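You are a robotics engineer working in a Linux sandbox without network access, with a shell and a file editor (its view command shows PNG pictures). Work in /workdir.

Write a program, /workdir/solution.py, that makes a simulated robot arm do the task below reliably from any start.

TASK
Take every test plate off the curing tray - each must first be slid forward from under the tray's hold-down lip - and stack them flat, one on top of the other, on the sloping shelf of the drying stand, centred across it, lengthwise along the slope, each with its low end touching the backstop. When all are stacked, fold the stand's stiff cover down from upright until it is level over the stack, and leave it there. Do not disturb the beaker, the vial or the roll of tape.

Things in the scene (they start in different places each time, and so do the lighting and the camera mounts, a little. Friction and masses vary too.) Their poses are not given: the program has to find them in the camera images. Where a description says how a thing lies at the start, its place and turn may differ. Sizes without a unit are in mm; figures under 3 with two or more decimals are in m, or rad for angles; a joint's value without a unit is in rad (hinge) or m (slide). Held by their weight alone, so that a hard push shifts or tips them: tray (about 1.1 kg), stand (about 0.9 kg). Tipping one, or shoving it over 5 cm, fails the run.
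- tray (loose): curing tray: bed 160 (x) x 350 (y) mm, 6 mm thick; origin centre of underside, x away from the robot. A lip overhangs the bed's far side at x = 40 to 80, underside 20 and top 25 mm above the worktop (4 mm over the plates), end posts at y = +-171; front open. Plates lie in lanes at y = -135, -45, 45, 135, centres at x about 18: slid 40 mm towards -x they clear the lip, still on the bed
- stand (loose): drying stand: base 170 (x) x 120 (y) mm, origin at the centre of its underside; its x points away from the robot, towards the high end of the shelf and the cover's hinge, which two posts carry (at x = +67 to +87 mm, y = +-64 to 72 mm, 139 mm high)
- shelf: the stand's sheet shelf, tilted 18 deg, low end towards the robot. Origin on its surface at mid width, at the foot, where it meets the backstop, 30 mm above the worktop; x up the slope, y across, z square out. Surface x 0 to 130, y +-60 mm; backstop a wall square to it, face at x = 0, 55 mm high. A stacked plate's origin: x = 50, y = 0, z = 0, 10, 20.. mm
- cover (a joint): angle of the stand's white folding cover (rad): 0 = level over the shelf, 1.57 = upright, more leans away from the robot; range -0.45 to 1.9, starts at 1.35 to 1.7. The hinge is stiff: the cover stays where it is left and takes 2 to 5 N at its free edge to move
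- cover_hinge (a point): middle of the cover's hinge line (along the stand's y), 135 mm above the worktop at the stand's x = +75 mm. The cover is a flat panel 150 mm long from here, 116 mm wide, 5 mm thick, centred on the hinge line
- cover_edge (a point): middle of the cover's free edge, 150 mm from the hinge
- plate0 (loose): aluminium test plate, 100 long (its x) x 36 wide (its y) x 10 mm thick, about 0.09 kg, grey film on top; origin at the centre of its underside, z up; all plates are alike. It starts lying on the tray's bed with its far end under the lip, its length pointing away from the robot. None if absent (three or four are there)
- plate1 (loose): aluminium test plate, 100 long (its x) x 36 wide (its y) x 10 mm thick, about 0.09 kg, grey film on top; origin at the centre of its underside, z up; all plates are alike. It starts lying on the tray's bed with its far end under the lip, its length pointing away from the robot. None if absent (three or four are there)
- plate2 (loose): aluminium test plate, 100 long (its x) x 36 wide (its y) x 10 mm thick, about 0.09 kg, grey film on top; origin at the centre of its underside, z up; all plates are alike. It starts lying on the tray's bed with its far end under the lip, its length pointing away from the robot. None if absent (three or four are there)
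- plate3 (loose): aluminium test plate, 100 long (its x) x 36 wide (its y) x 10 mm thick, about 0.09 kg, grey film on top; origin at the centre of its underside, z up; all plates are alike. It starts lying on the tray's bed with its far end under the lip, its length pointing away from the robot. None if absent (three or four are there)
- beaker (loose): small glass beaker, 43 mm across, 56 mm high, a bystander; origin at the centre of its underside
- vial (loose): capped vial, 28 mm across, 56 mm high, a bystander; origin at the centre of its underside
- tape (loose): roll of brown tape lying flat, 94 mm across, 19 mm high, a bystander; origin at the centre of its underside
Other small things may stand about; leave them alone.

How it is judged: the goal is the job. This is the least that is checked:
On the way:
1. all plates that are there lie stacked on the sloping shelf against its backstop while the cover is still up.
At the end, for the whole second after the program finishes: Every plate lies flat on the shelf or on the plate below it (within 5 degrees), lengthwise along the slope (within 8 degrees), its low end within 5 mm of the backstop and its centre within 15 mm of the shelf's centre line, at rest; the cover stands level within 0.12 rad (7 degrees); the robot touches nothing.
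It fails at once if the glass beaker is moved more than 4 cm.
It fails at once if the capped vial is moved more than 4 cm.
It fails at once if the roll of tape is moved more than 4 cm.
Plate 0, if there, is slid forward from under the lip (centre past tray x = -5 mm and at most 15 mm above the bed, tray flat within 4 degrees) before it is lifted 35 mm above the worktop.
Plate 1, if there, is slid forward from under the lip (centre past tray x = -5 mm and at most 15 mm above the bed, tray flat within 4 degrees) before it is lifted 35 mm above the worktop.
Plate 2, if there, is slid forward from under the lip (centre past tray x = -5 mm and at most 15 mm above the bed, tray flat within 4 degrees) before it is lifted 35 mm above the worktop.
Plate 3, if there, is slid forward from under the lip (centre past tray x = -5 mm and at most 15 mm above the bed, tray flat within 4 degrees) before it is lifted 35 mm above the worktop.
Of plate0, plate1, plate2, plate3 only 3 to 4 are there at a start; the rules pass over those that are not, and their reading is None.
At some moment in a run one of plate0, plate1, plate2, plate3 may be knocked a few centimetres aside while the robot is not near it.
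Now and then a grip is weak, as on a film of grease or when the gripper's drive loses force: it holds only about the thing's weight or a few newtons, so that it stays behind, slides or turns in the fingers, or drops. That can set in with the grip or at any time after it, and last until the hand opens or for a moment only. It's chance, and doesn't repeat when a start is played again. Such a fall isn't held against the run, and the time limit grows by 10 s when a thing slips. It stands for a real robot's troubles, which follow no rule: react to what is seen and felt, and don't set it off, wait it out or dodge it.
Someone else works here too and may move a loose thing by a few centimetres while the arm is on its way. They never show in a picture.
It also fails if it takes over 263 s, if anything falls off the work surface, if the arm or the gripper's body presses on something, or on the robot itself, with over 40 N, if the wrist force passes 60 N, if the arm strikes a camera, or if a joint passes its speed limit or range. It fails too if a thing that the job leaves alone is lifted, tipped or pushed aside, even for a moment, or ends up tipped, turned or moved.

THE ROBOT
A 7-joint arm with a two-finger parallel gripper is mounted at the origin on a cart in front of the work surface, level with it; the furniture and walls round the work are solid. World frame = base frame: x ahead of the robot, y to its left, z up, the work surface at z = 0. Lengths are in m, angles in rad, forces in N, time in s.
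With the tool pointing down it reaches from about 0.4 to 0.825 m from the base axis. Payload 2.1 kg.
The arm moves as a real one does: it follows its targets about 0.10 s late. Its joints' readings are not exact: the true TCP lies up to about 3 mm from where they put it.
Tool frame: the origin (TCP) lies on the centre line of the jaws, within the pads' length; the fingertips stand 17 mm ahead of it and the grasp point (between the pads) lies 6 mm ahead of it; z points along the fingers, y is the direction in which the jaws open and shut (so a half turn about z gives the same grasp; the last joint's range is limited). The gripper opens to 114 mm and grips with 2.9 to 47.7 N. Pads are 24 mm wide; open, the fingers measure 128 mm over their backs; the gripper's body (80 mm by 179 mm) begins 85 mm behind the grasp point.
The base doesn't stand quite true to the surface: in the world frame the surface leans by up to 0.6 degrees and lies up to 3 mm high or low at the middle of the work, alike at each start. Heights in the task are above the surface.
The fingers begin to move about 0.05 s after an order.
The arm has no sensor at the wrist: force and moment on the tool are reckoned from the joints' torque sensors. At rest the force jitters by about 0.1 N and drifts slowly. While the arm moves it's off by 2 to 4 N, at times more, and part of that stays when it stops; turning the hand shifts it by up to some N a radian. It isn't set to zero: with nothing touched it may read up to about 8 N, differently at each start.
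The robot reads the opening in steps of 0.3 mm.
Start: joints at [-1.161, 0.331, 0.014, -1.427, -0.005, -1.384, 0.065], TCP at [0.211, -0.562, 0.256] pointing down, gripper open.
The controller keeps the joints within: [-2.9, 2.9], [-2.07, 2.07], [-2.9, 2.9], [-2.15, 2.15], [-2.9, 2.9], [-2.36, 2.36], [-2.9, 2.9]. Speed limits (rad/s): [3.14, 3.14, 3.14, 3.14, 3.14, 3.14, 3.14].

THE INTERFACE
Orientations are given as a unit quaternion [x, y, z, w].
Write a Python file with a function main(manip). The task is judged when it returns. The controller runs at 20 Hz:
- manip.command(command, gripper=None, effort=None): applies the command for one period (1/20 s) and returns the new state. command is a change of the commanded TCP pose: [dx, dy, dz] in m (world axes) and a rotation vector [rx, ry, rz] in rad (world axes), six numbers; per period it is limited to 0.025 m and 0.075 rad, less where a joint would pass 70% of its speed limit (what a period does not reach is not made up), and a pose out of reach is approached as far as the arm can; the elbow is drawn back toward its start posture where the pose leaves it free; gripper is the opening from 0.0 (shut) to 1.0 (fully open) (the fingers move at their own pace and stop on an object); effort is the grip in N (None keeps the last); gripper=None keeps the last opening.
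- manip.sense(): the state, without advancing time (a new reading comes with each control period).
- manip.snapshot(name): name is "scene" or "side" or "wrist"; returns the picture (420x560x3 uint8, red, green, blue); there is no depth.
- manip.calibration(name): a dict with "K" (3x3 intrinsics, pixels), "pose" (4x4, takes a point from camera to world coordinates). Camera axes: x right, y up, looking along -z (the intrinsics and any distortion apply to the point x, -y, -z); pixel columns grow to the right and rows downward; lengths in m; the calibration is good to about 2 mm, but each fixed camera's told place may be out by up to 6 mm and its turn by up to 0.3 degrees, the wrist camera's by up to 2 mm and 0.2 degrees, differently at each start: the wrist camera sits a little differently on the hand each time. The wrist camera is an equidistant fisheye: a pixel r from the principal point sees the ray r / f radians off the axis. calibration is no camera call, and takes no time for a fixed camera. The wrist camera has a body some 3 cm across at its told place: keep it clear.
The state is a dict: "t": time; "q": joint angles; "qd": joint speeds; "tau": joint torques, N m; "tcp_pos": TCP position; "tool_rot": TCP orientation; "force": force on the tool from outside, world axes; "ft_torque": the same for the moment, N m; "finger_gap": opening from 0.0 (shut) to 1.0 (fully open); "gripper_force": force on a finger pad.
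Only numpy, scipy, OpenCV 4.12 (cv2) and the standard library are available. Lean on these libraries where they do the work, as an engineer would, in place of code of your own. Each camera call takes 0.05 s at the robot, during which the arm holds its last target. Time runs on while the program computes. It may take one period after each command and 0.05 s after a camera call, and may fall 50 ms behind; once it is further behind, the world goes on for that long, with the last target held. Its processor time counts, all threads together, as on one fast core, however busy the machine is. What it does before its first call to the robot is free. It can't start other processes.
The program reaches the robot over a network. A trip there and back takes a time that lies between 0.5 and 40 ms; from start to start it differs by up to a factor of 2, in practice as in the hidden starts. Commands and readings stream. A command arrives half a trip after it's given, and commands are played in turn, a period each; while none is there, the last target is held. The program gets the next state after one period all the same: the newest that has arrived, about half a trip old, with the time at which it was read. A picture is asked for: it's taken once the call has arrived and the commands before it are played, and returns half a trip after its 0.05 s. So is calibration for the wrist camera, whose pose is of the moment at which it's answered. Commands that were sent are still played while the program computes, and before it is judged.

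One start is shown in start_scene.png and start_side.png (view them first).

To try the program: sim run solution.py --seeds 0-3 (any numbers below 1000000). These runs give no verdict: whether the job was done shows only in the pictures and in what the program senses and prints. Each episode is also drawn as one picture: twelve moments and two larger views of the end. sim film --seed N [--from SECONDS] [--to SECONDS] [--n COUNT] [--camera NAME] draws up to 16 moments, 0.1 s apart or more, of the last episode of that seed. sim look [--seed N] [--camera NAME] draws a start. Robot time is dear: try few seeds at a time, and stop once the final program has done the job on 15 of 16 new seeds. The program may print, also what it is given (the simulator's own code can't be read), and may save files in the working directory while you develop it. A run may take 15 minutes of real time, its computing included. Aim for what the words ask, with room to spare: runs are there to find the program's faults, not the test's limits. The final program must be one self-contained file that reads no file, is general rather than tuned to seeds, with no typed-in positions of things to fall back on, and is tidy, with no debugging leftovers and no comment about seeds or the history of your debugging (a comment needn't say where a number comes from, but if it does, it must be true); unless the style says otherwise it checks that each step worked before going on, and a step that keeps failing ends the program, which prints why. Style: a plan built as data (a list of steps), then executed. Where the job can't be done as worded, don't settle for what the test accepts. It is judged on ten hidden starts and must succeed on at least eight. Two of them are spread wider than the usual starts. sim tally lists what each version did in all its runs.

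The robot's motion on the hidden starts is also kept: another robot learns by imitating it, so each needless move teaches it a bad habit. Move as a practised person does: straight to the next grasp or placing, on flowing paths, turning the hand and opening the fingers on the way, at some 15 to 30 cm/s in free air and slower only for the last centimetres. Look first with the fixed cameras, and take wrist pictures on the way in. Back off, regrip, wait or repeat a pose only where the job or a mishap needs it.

View /workdir/start_scene.png

View /workdir/start_side.png

```bash
cd /workdir; ls -la; sim --help; sim run --help; sim look --help; sim film --help; nproc; python3 -c "import cv2,scipy,numpy,sys;print(cv2.__version__,scipy.__version__,numpy.__version__,sys.version)"
```

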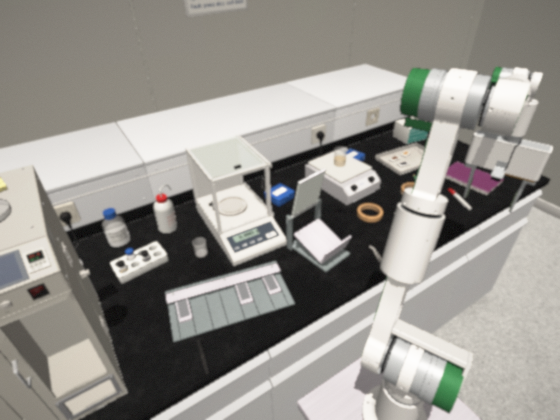

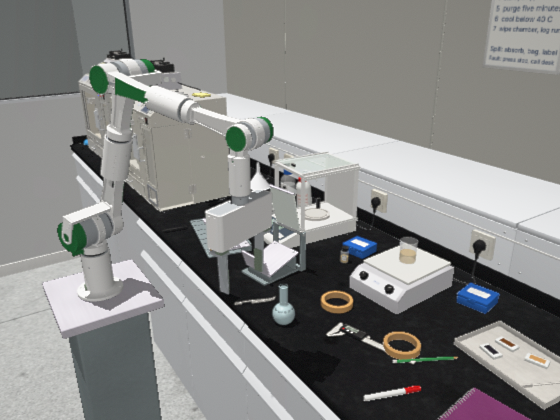

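```text
total 660
drwxr-xr-x  3 agent agent   4096 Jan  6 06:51 .
drwxr-xr-x 23 root  root    4096 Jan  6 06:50 ..
drwxr-xr-x  2 agent agent   4096 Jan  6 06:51 pics
-rw-r--r--  1 agent agent 331433 Jan  1  1970 start_scene.png
-rw-r--r--  1 agent agent 329347 Jan  1  1970 start_side.png
usage: sim [-h] {run,look,film,tally} ...

positional arguments:
  {run,look,film,tally}

options:
  -h, --help            show this help message and exit
usage: sim run [-h] [--seeds SEEDS] [--film] program

positional arguments:
  program

options:
  -h, --help     show this help message and exit
  --seeds SEEDS
  --film
usage: sim look [-h] [--seed SEED] [--camera CAMERA]

options:
  -h, --help       show this help message and exit
  --seed SEED
  --camera CAMERA
usage: sim film [-h] [--seed SEED] [--from START] [--to STOP] [--n N]
                [--camera CAMERA]

options:
  -h, --help       show this help message and exit
  --seed SEED
  --from START
  --to STOP
  --n N
  --camera CAMERA
4
4.12.0 1.16.1 2.3.5 3.13.15 (main, Aug  5 2026, 12:25:43) [GCC 15.3.0]
```

```bash
cd /workdir; mkdir -p d; cat > cap.py <<'E'
import numpy as np, cv2, pickle, time, os
def main(manip):
    out={}
    out['s']=manip.sense()
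    for n in ('scene','side','wrist'):
        out[n]=manip.snapshot(n); out[n+'_c']=manip.calibration(n)
    k=len([f for f in os.listdir('/workdir/d') if f.startswith('cap')])
    pickle.dump(out,open('/workdir/d/cap_%d_%d.pkl'%(k,os.getpid()),'wb'))
    np.set_printoptions(precision=4,suppress=True)
    print(k,os.getpid(),out['s'])
    for n in ('scene','side','wrist'): print(n,out[n+'_c'])
E
time sim run cap.py --seeds 0-1; ls pics d
```

```text
seed 0: ran (1.48 s)
  peaks (forces smoothed over 0.04 s; joint_speed as a share of its limit): {'wrist_N': 0.01, 'joint_speed': 0.0}
  printed:
    0 882 {'t': 0.0, 'q': array([-1.1606,  0.3348,  0.0173, -1.4273, -0.0045, -1.3803,  0.0665]), 'qd': array([-0.0011, -0.0006, -0.0009,  0.0007,  0.0003,  0.0012, -0.0003]), 'tau': array([ -1.6612, -20.8186,  -2.372 ,  14.0964,  -1.3407,   0.2683,
             0.1427]), 'tcp_pos': array([ 0.2132, -0.5624,  0.2529]), 'tool_rot': array([ 0.8225, -0.5687, -0.    , -0.0007]), 'force': array([ 1.9965,  1.734 , -2.7702]), 'ft_torque': array([ 0.2824, -0.208 ,  0.0727]), 'gripper_force': 0.0, 'finger_gap': 1.0000176149374669}
    scene {'K': array([[363.3672,   0.    , 280.0416],
           [  0.    , 363.3672, 207.2334],
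           [  0.    ,   0.    ,   1.    ]]), 'pose': array([[-0.565 ,  0.4962, -0.6592, -0.1748],
           [-0.8246, -0.3652,  0.4319,  0.3791],
           [-0.0264,  0.7876,  0.6156,  0.8541],
           [ 0.    ,  0.    ,  0.    ,  1.    ]])}
    side {'K': array([[496.7552,   0.    , 273.3116],
           [  0.    , 496.7552, 208.4022],
           [  0.    ,   0.    ,   1.    ]]), 'pose': array([[ 0.8446,  0.2067, -0.4939, -0.2827],
           [-0.5349,  0.2848, -0.7955, -1.4697],
           [-0.0238,  0.936 ,  0.3511,  0.7839],
           [ 0.    ,  0.    ,  0.    ,  1.    ]])}
    wrist {'K': array([[343.1933,   0.    , 283.0963],
           [  0.    , 343.1933, 207.0974],
           [  0.    ,   0.    ,   1.    ]]), 'pose': array([[-0.9357,  0.3403,  0.0935,  0.2585],
           [-0.3529, -0.9016, -0.25  , -0.6307],
           [-0.0007, -0.2669,  0.9637,  0.4159],
           [ 0.    ,  0.    ,  0.    ,  1.    ]])}
seed 1: ran (1.47 s)
  peaks (forces smoothed over 0.04 s; joint_speed as a share of its limit): {'wrist_N': 0.01, 'joint_speed': 0.0}
  printed:
    1 884 {'t': 0.0, 'q': array([-1.1606,  0.3348,  0.0173, -1.4273, -0.0045, -1.3803,  0.0665]), 'qd': array([-0.0009, -0.0002,  0.0011,  0.0016,  0.0004,  0.0004,  0.0001]), 'tau': array([  0.8107, -20.1466,  -0.3675,  12.2835,  -0.3246,  -0.3867,
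             0.0234]), 'tcp_pos': array([ 0.2132, -0.5624,  0.2529]), 'tool_rot': array([ 0.8225, -0.5687, -0.    , -0.0007]), 'force': array([-0.3229, -3.1527, -0.7548]), 'ft_torque': array([-0.0166,  0.0067, -0.0415]), 'gripper_force': 0.0, 'finger_gap': 1.0000176149374669}
    scene {'K': array([[363.3672,   0.    , 280.0416],
           [  0.    , 363.3672, 207.2334],
           [  0.    ,   0.    ,   1.    ]]), 'pose': array([[-0.5291,  0.5162, -0.6735, -0.1586],
           [-0.8485, -0.33  ,  0.4137,  0.3975],
           [-0.0087,  0.7904,  0.6126,  0.8569],
           [ 0.    ,  0.    ,  0.    ,  1.    ]])}
    side {'K': array([[496.7552,   0.    , 273.3116],
           [  0.    , 496.7552, 208.4022],
           [  0.    ,   0.    ,   1.    ]]), 'pose': array([[ 0.8489,  0.2074, -0.4861, -0.2651],
           [-0.5284,  0.3133, -0.7891, -1.4648],
           [-0.0114,  0.9267,  0.3755,  0.8071],
           [ 0.    ,  0.    ,  0.    ,  1.    ]])}
    wrist {'K': array([[343.1933,   0.    , 283.0963],
           [  0.    , 343.1933, 207.0974],
           [  0.    ,   0.    ,   1.    ]]), 'pose': array([[-0.9357,  0.3403,  0.0935,  0.2585],
           [-0.3529, -0.9016, -0.25  , -0.6307],
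           [-0.0007, -0.2669,  0.9637,  0.4159],
           [ 0.    ,  0.    ,  0.    ,  1.    ]])}
2 run
d:
cap_0_882.pkl
cap_1_884.pkl

pics:

real	0m6.965s
user	0m0.026s
sys	0m0.005s
```

```bash
cd /workdir; sed -i '/print(n,out/d; s/,out\[.s.\])/)/' cap.py; sim run cap.py --seeds 2-11 | grep -v peaks | tr '\n' ' '; ls pics d; cat > mont.py <<'E'
import pickle,glob,cv2,numpy as np
fs=sorted(glob.glob('d/cap_*'),key=lambda f:int(f.split('_')[1]))
D=[pickle.load(open(f,'rb')) for f in fs]
for n in ('scene','side','wrist'):
    im=[d[n] for d in D]
    m=np.vstack([np.hstack(im[i:i+3]) for i in range(0,12,3)])
    cv2.imwrite('m_%s.png'%n,m[:,:,::-1])
E
python3 mont.py
```

View /workdir/m_scene.png

View /workdir/m_side.png

```text
seed 2: ran (1.47 s)   printed:     2 922 seed 3: ran (1.49 s)   printed:     3 927 seed 4: ran (1.48 s)   printed:     5 926 seed 5: ran (1.49 s)   printed:     4 924 seed 6: ran (1.49 s)   printed:     6 955 seed 7: ran (1.48 s)   printed:     8 958 seed 8: ran (1.49 s)   printed:     7 961 seed 9: ran (1.48 s)   printed:     9 964 seed 10: ran (1.49 s)   printed:     10 987 seed 11: ran (1.49 s)   printed:     11 990 10 run d:
cap_0_882.pkl
cap_10_987.pkl
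cap_11_990.pkl
cap_1_884.pkl
cap_2_922.pkl
cap_3_927.pkl
cap_4_924.pkl
cap_5_926.pkl
cap_6_955.pkl
cap_7_961.pkl
cap_8_958.pkl
cap_9_964.pkl

pics:
```

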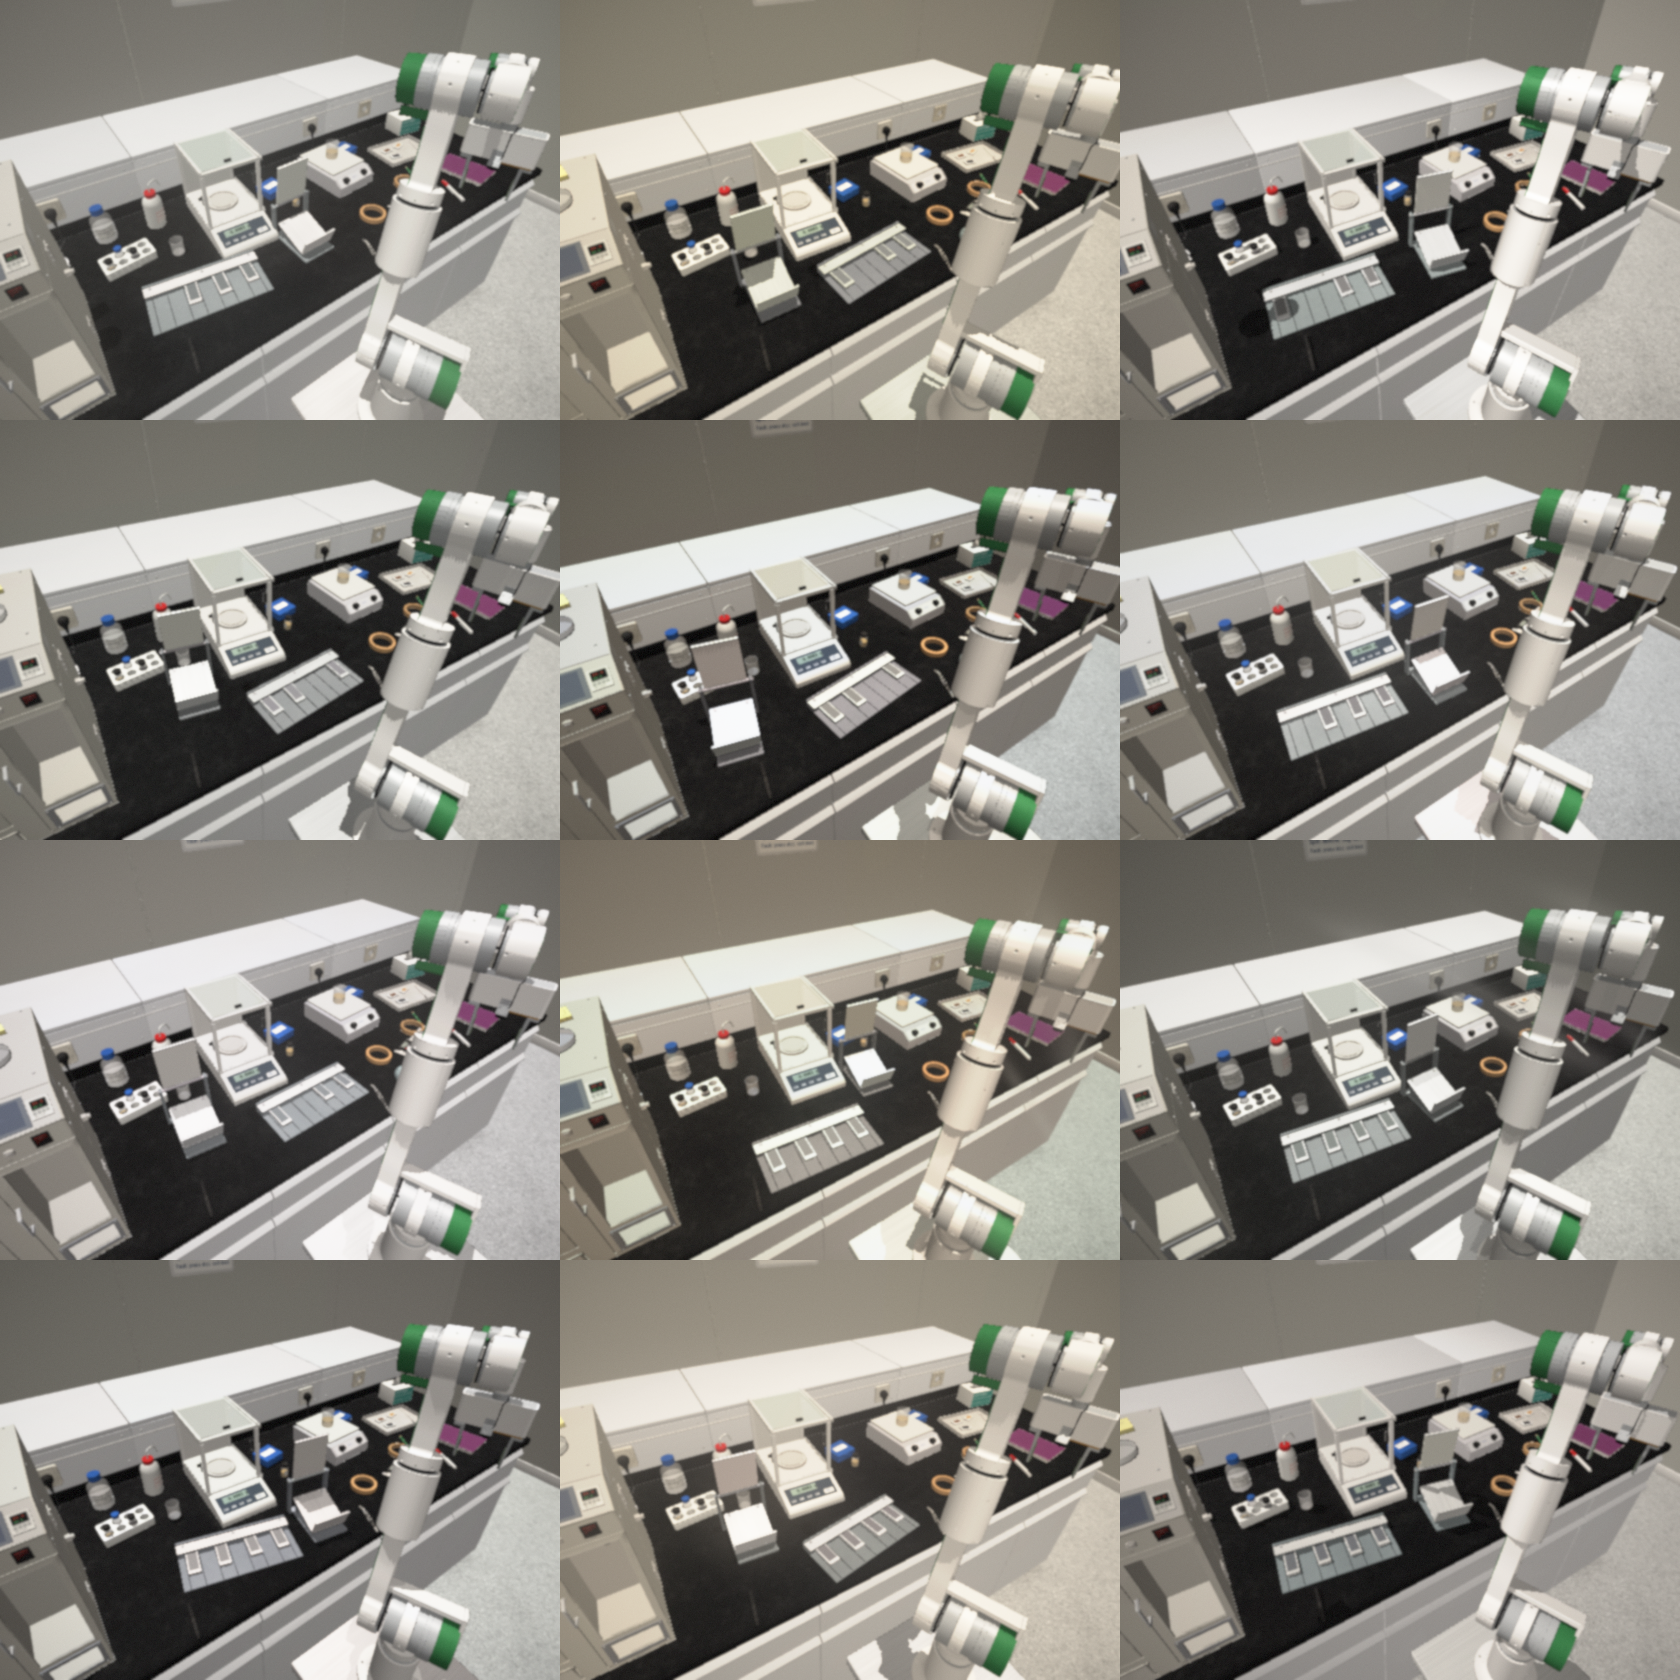

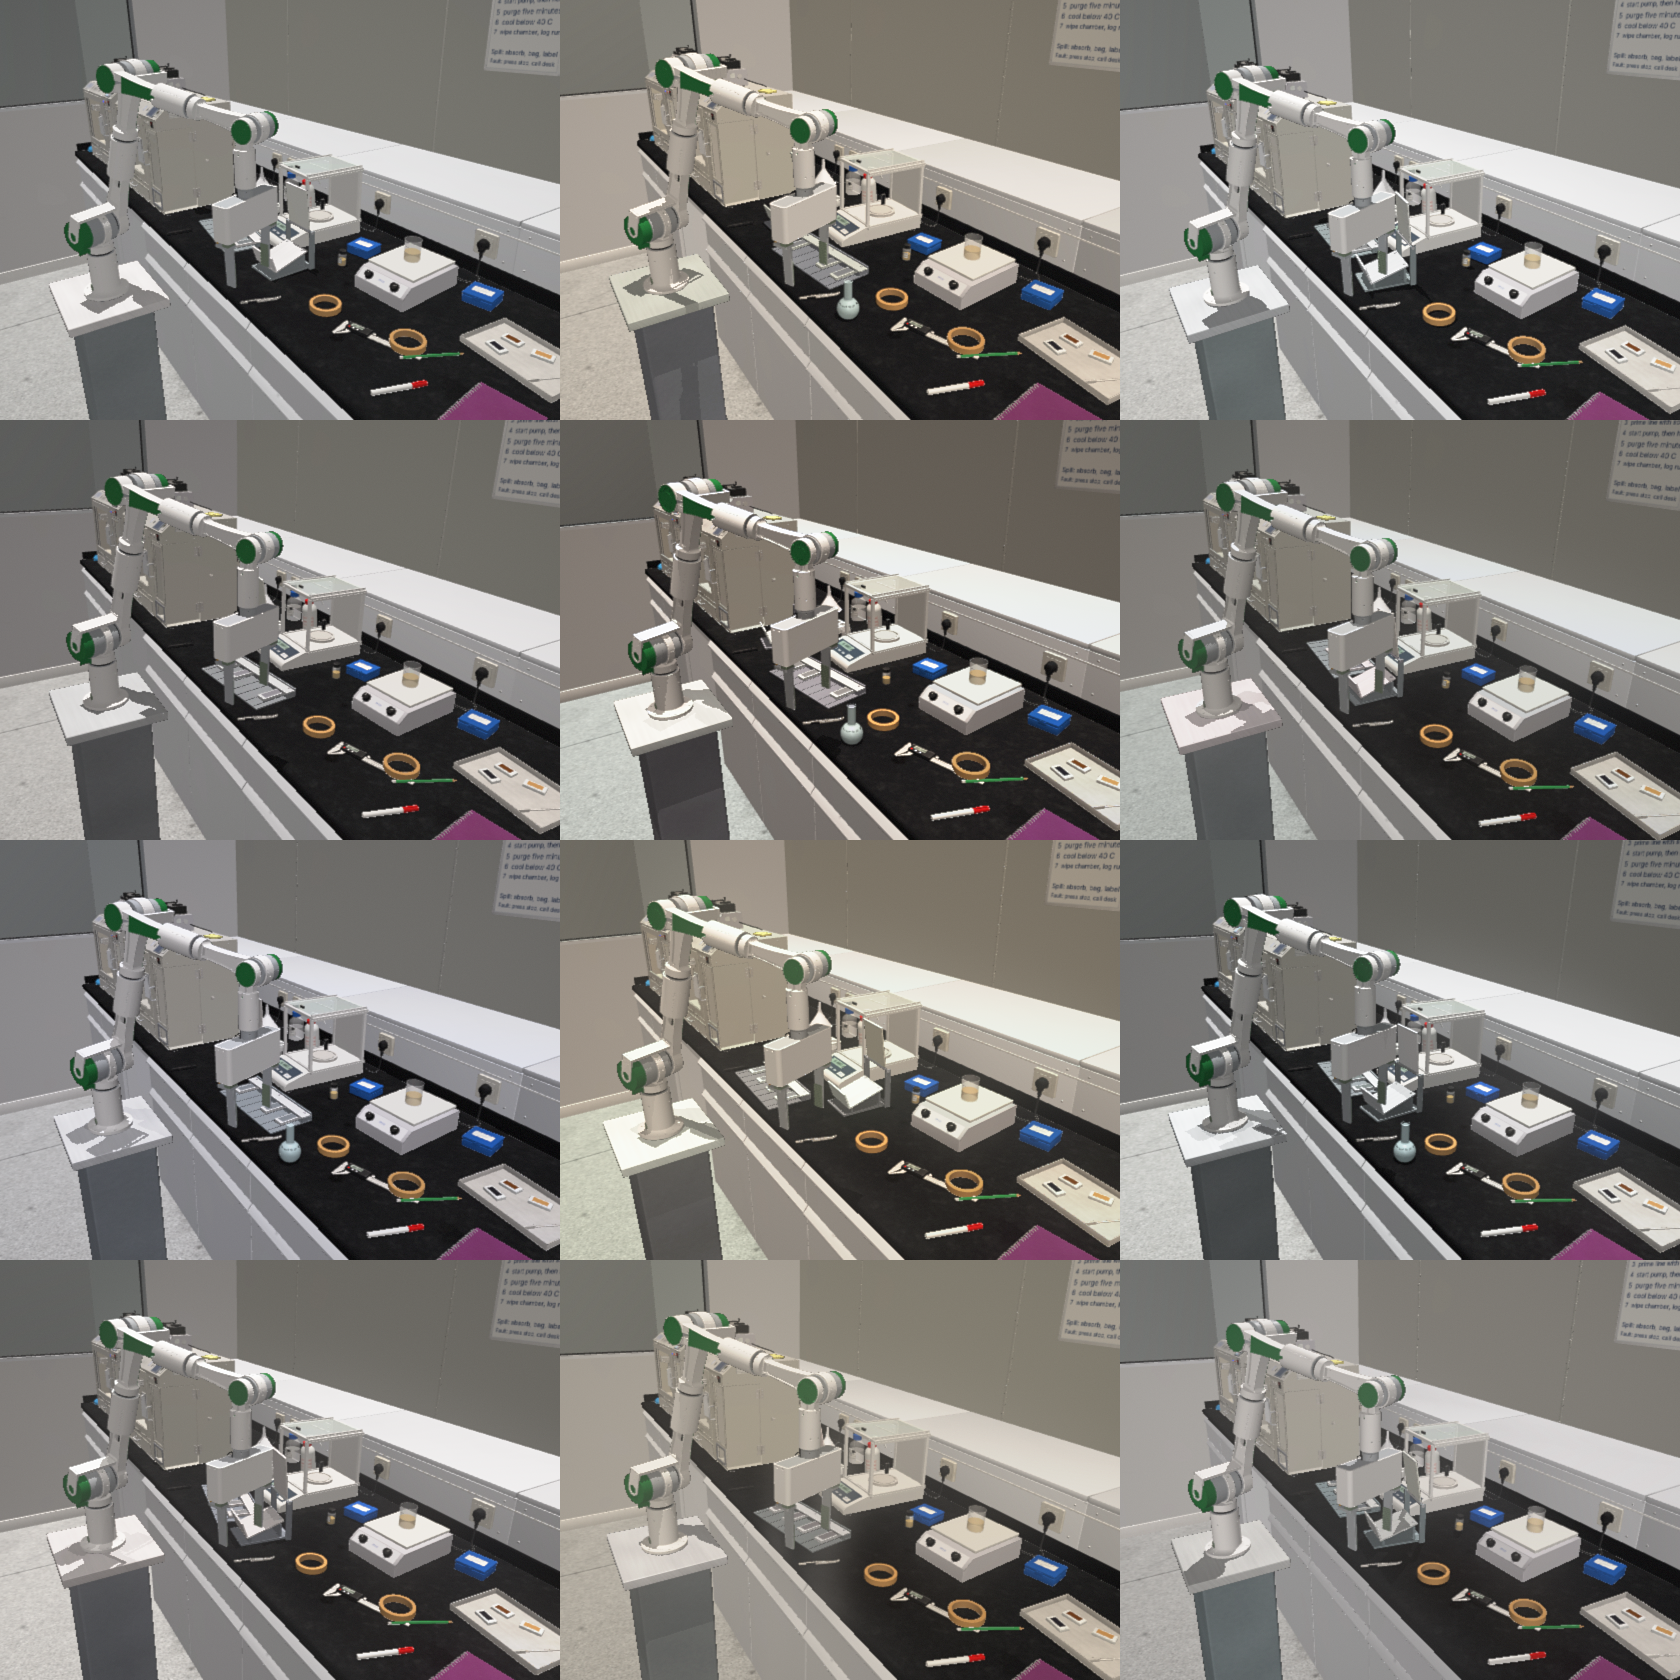

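```bash
cd /workdir; cat > top.py <<'E'
import pickle,glob,cv2,numpy as np
fs=sorted(glob.glob('d/cap_*'),key=lambda f:int(f.split('_')[1]))
D=[pickle.load(open(f,'rb')) for f in fs]
def proj(c,P):
    T=c['pose'];K=c['K']
    p=(P-T[:3,3])@T[:3,:3]
    return np.stack([K[0,2]+K[0,0]*p[...,0]/-p[...,2],K[1,2]+K[1,1]*-p[...,1]/-p[...,2]],-1)
ims=[]
for d in D[:6]:
    X,Y=np.meshgrid(np.arange(0.9,0.25,-.00125),np.arange(.55,-.5,-.00125),indexing='ij')
    uv=proj(d['scene_c'],np.stack([X,Y,X*0+.01],-1)).astype('f4')
    im=cv2.remap(d['scene'],uv[...,0],uv[...,1],cv2.INTER_CUBIC)
    for x in np.arange(.3,.9,.1):
        for y in np.arange(-.4,.55,.1): cv2.circle(im,(int((.55-y)/.00125),int((.9-x)/.00125)),2,(255,0,0) if abs(y)>.01 else (0,255,0),-1)
    ims.append(im)
cv2.imwrite('t.png',np.vstack([np.hstack(ims[i:i+2]) for i in (0,2,4)])[:,:,::-1])
z=[cv2.resize(d['scene'][140:350,120:380],None,fx=3,fy=3,interpolation=cv2.INTER_CUBIC) for d in (D[0],D[4],D[11])]
z.append(cv2.resize(D[0]['wrist'],(780,630)))
cv2.imwrite('z.png',np.vstack([np.hstack(z[:2]),np.hstack(z[2:])])[:,:,::-1])
E
python3 top.py
```

View /workdir/t.png

View /workdir/z.png

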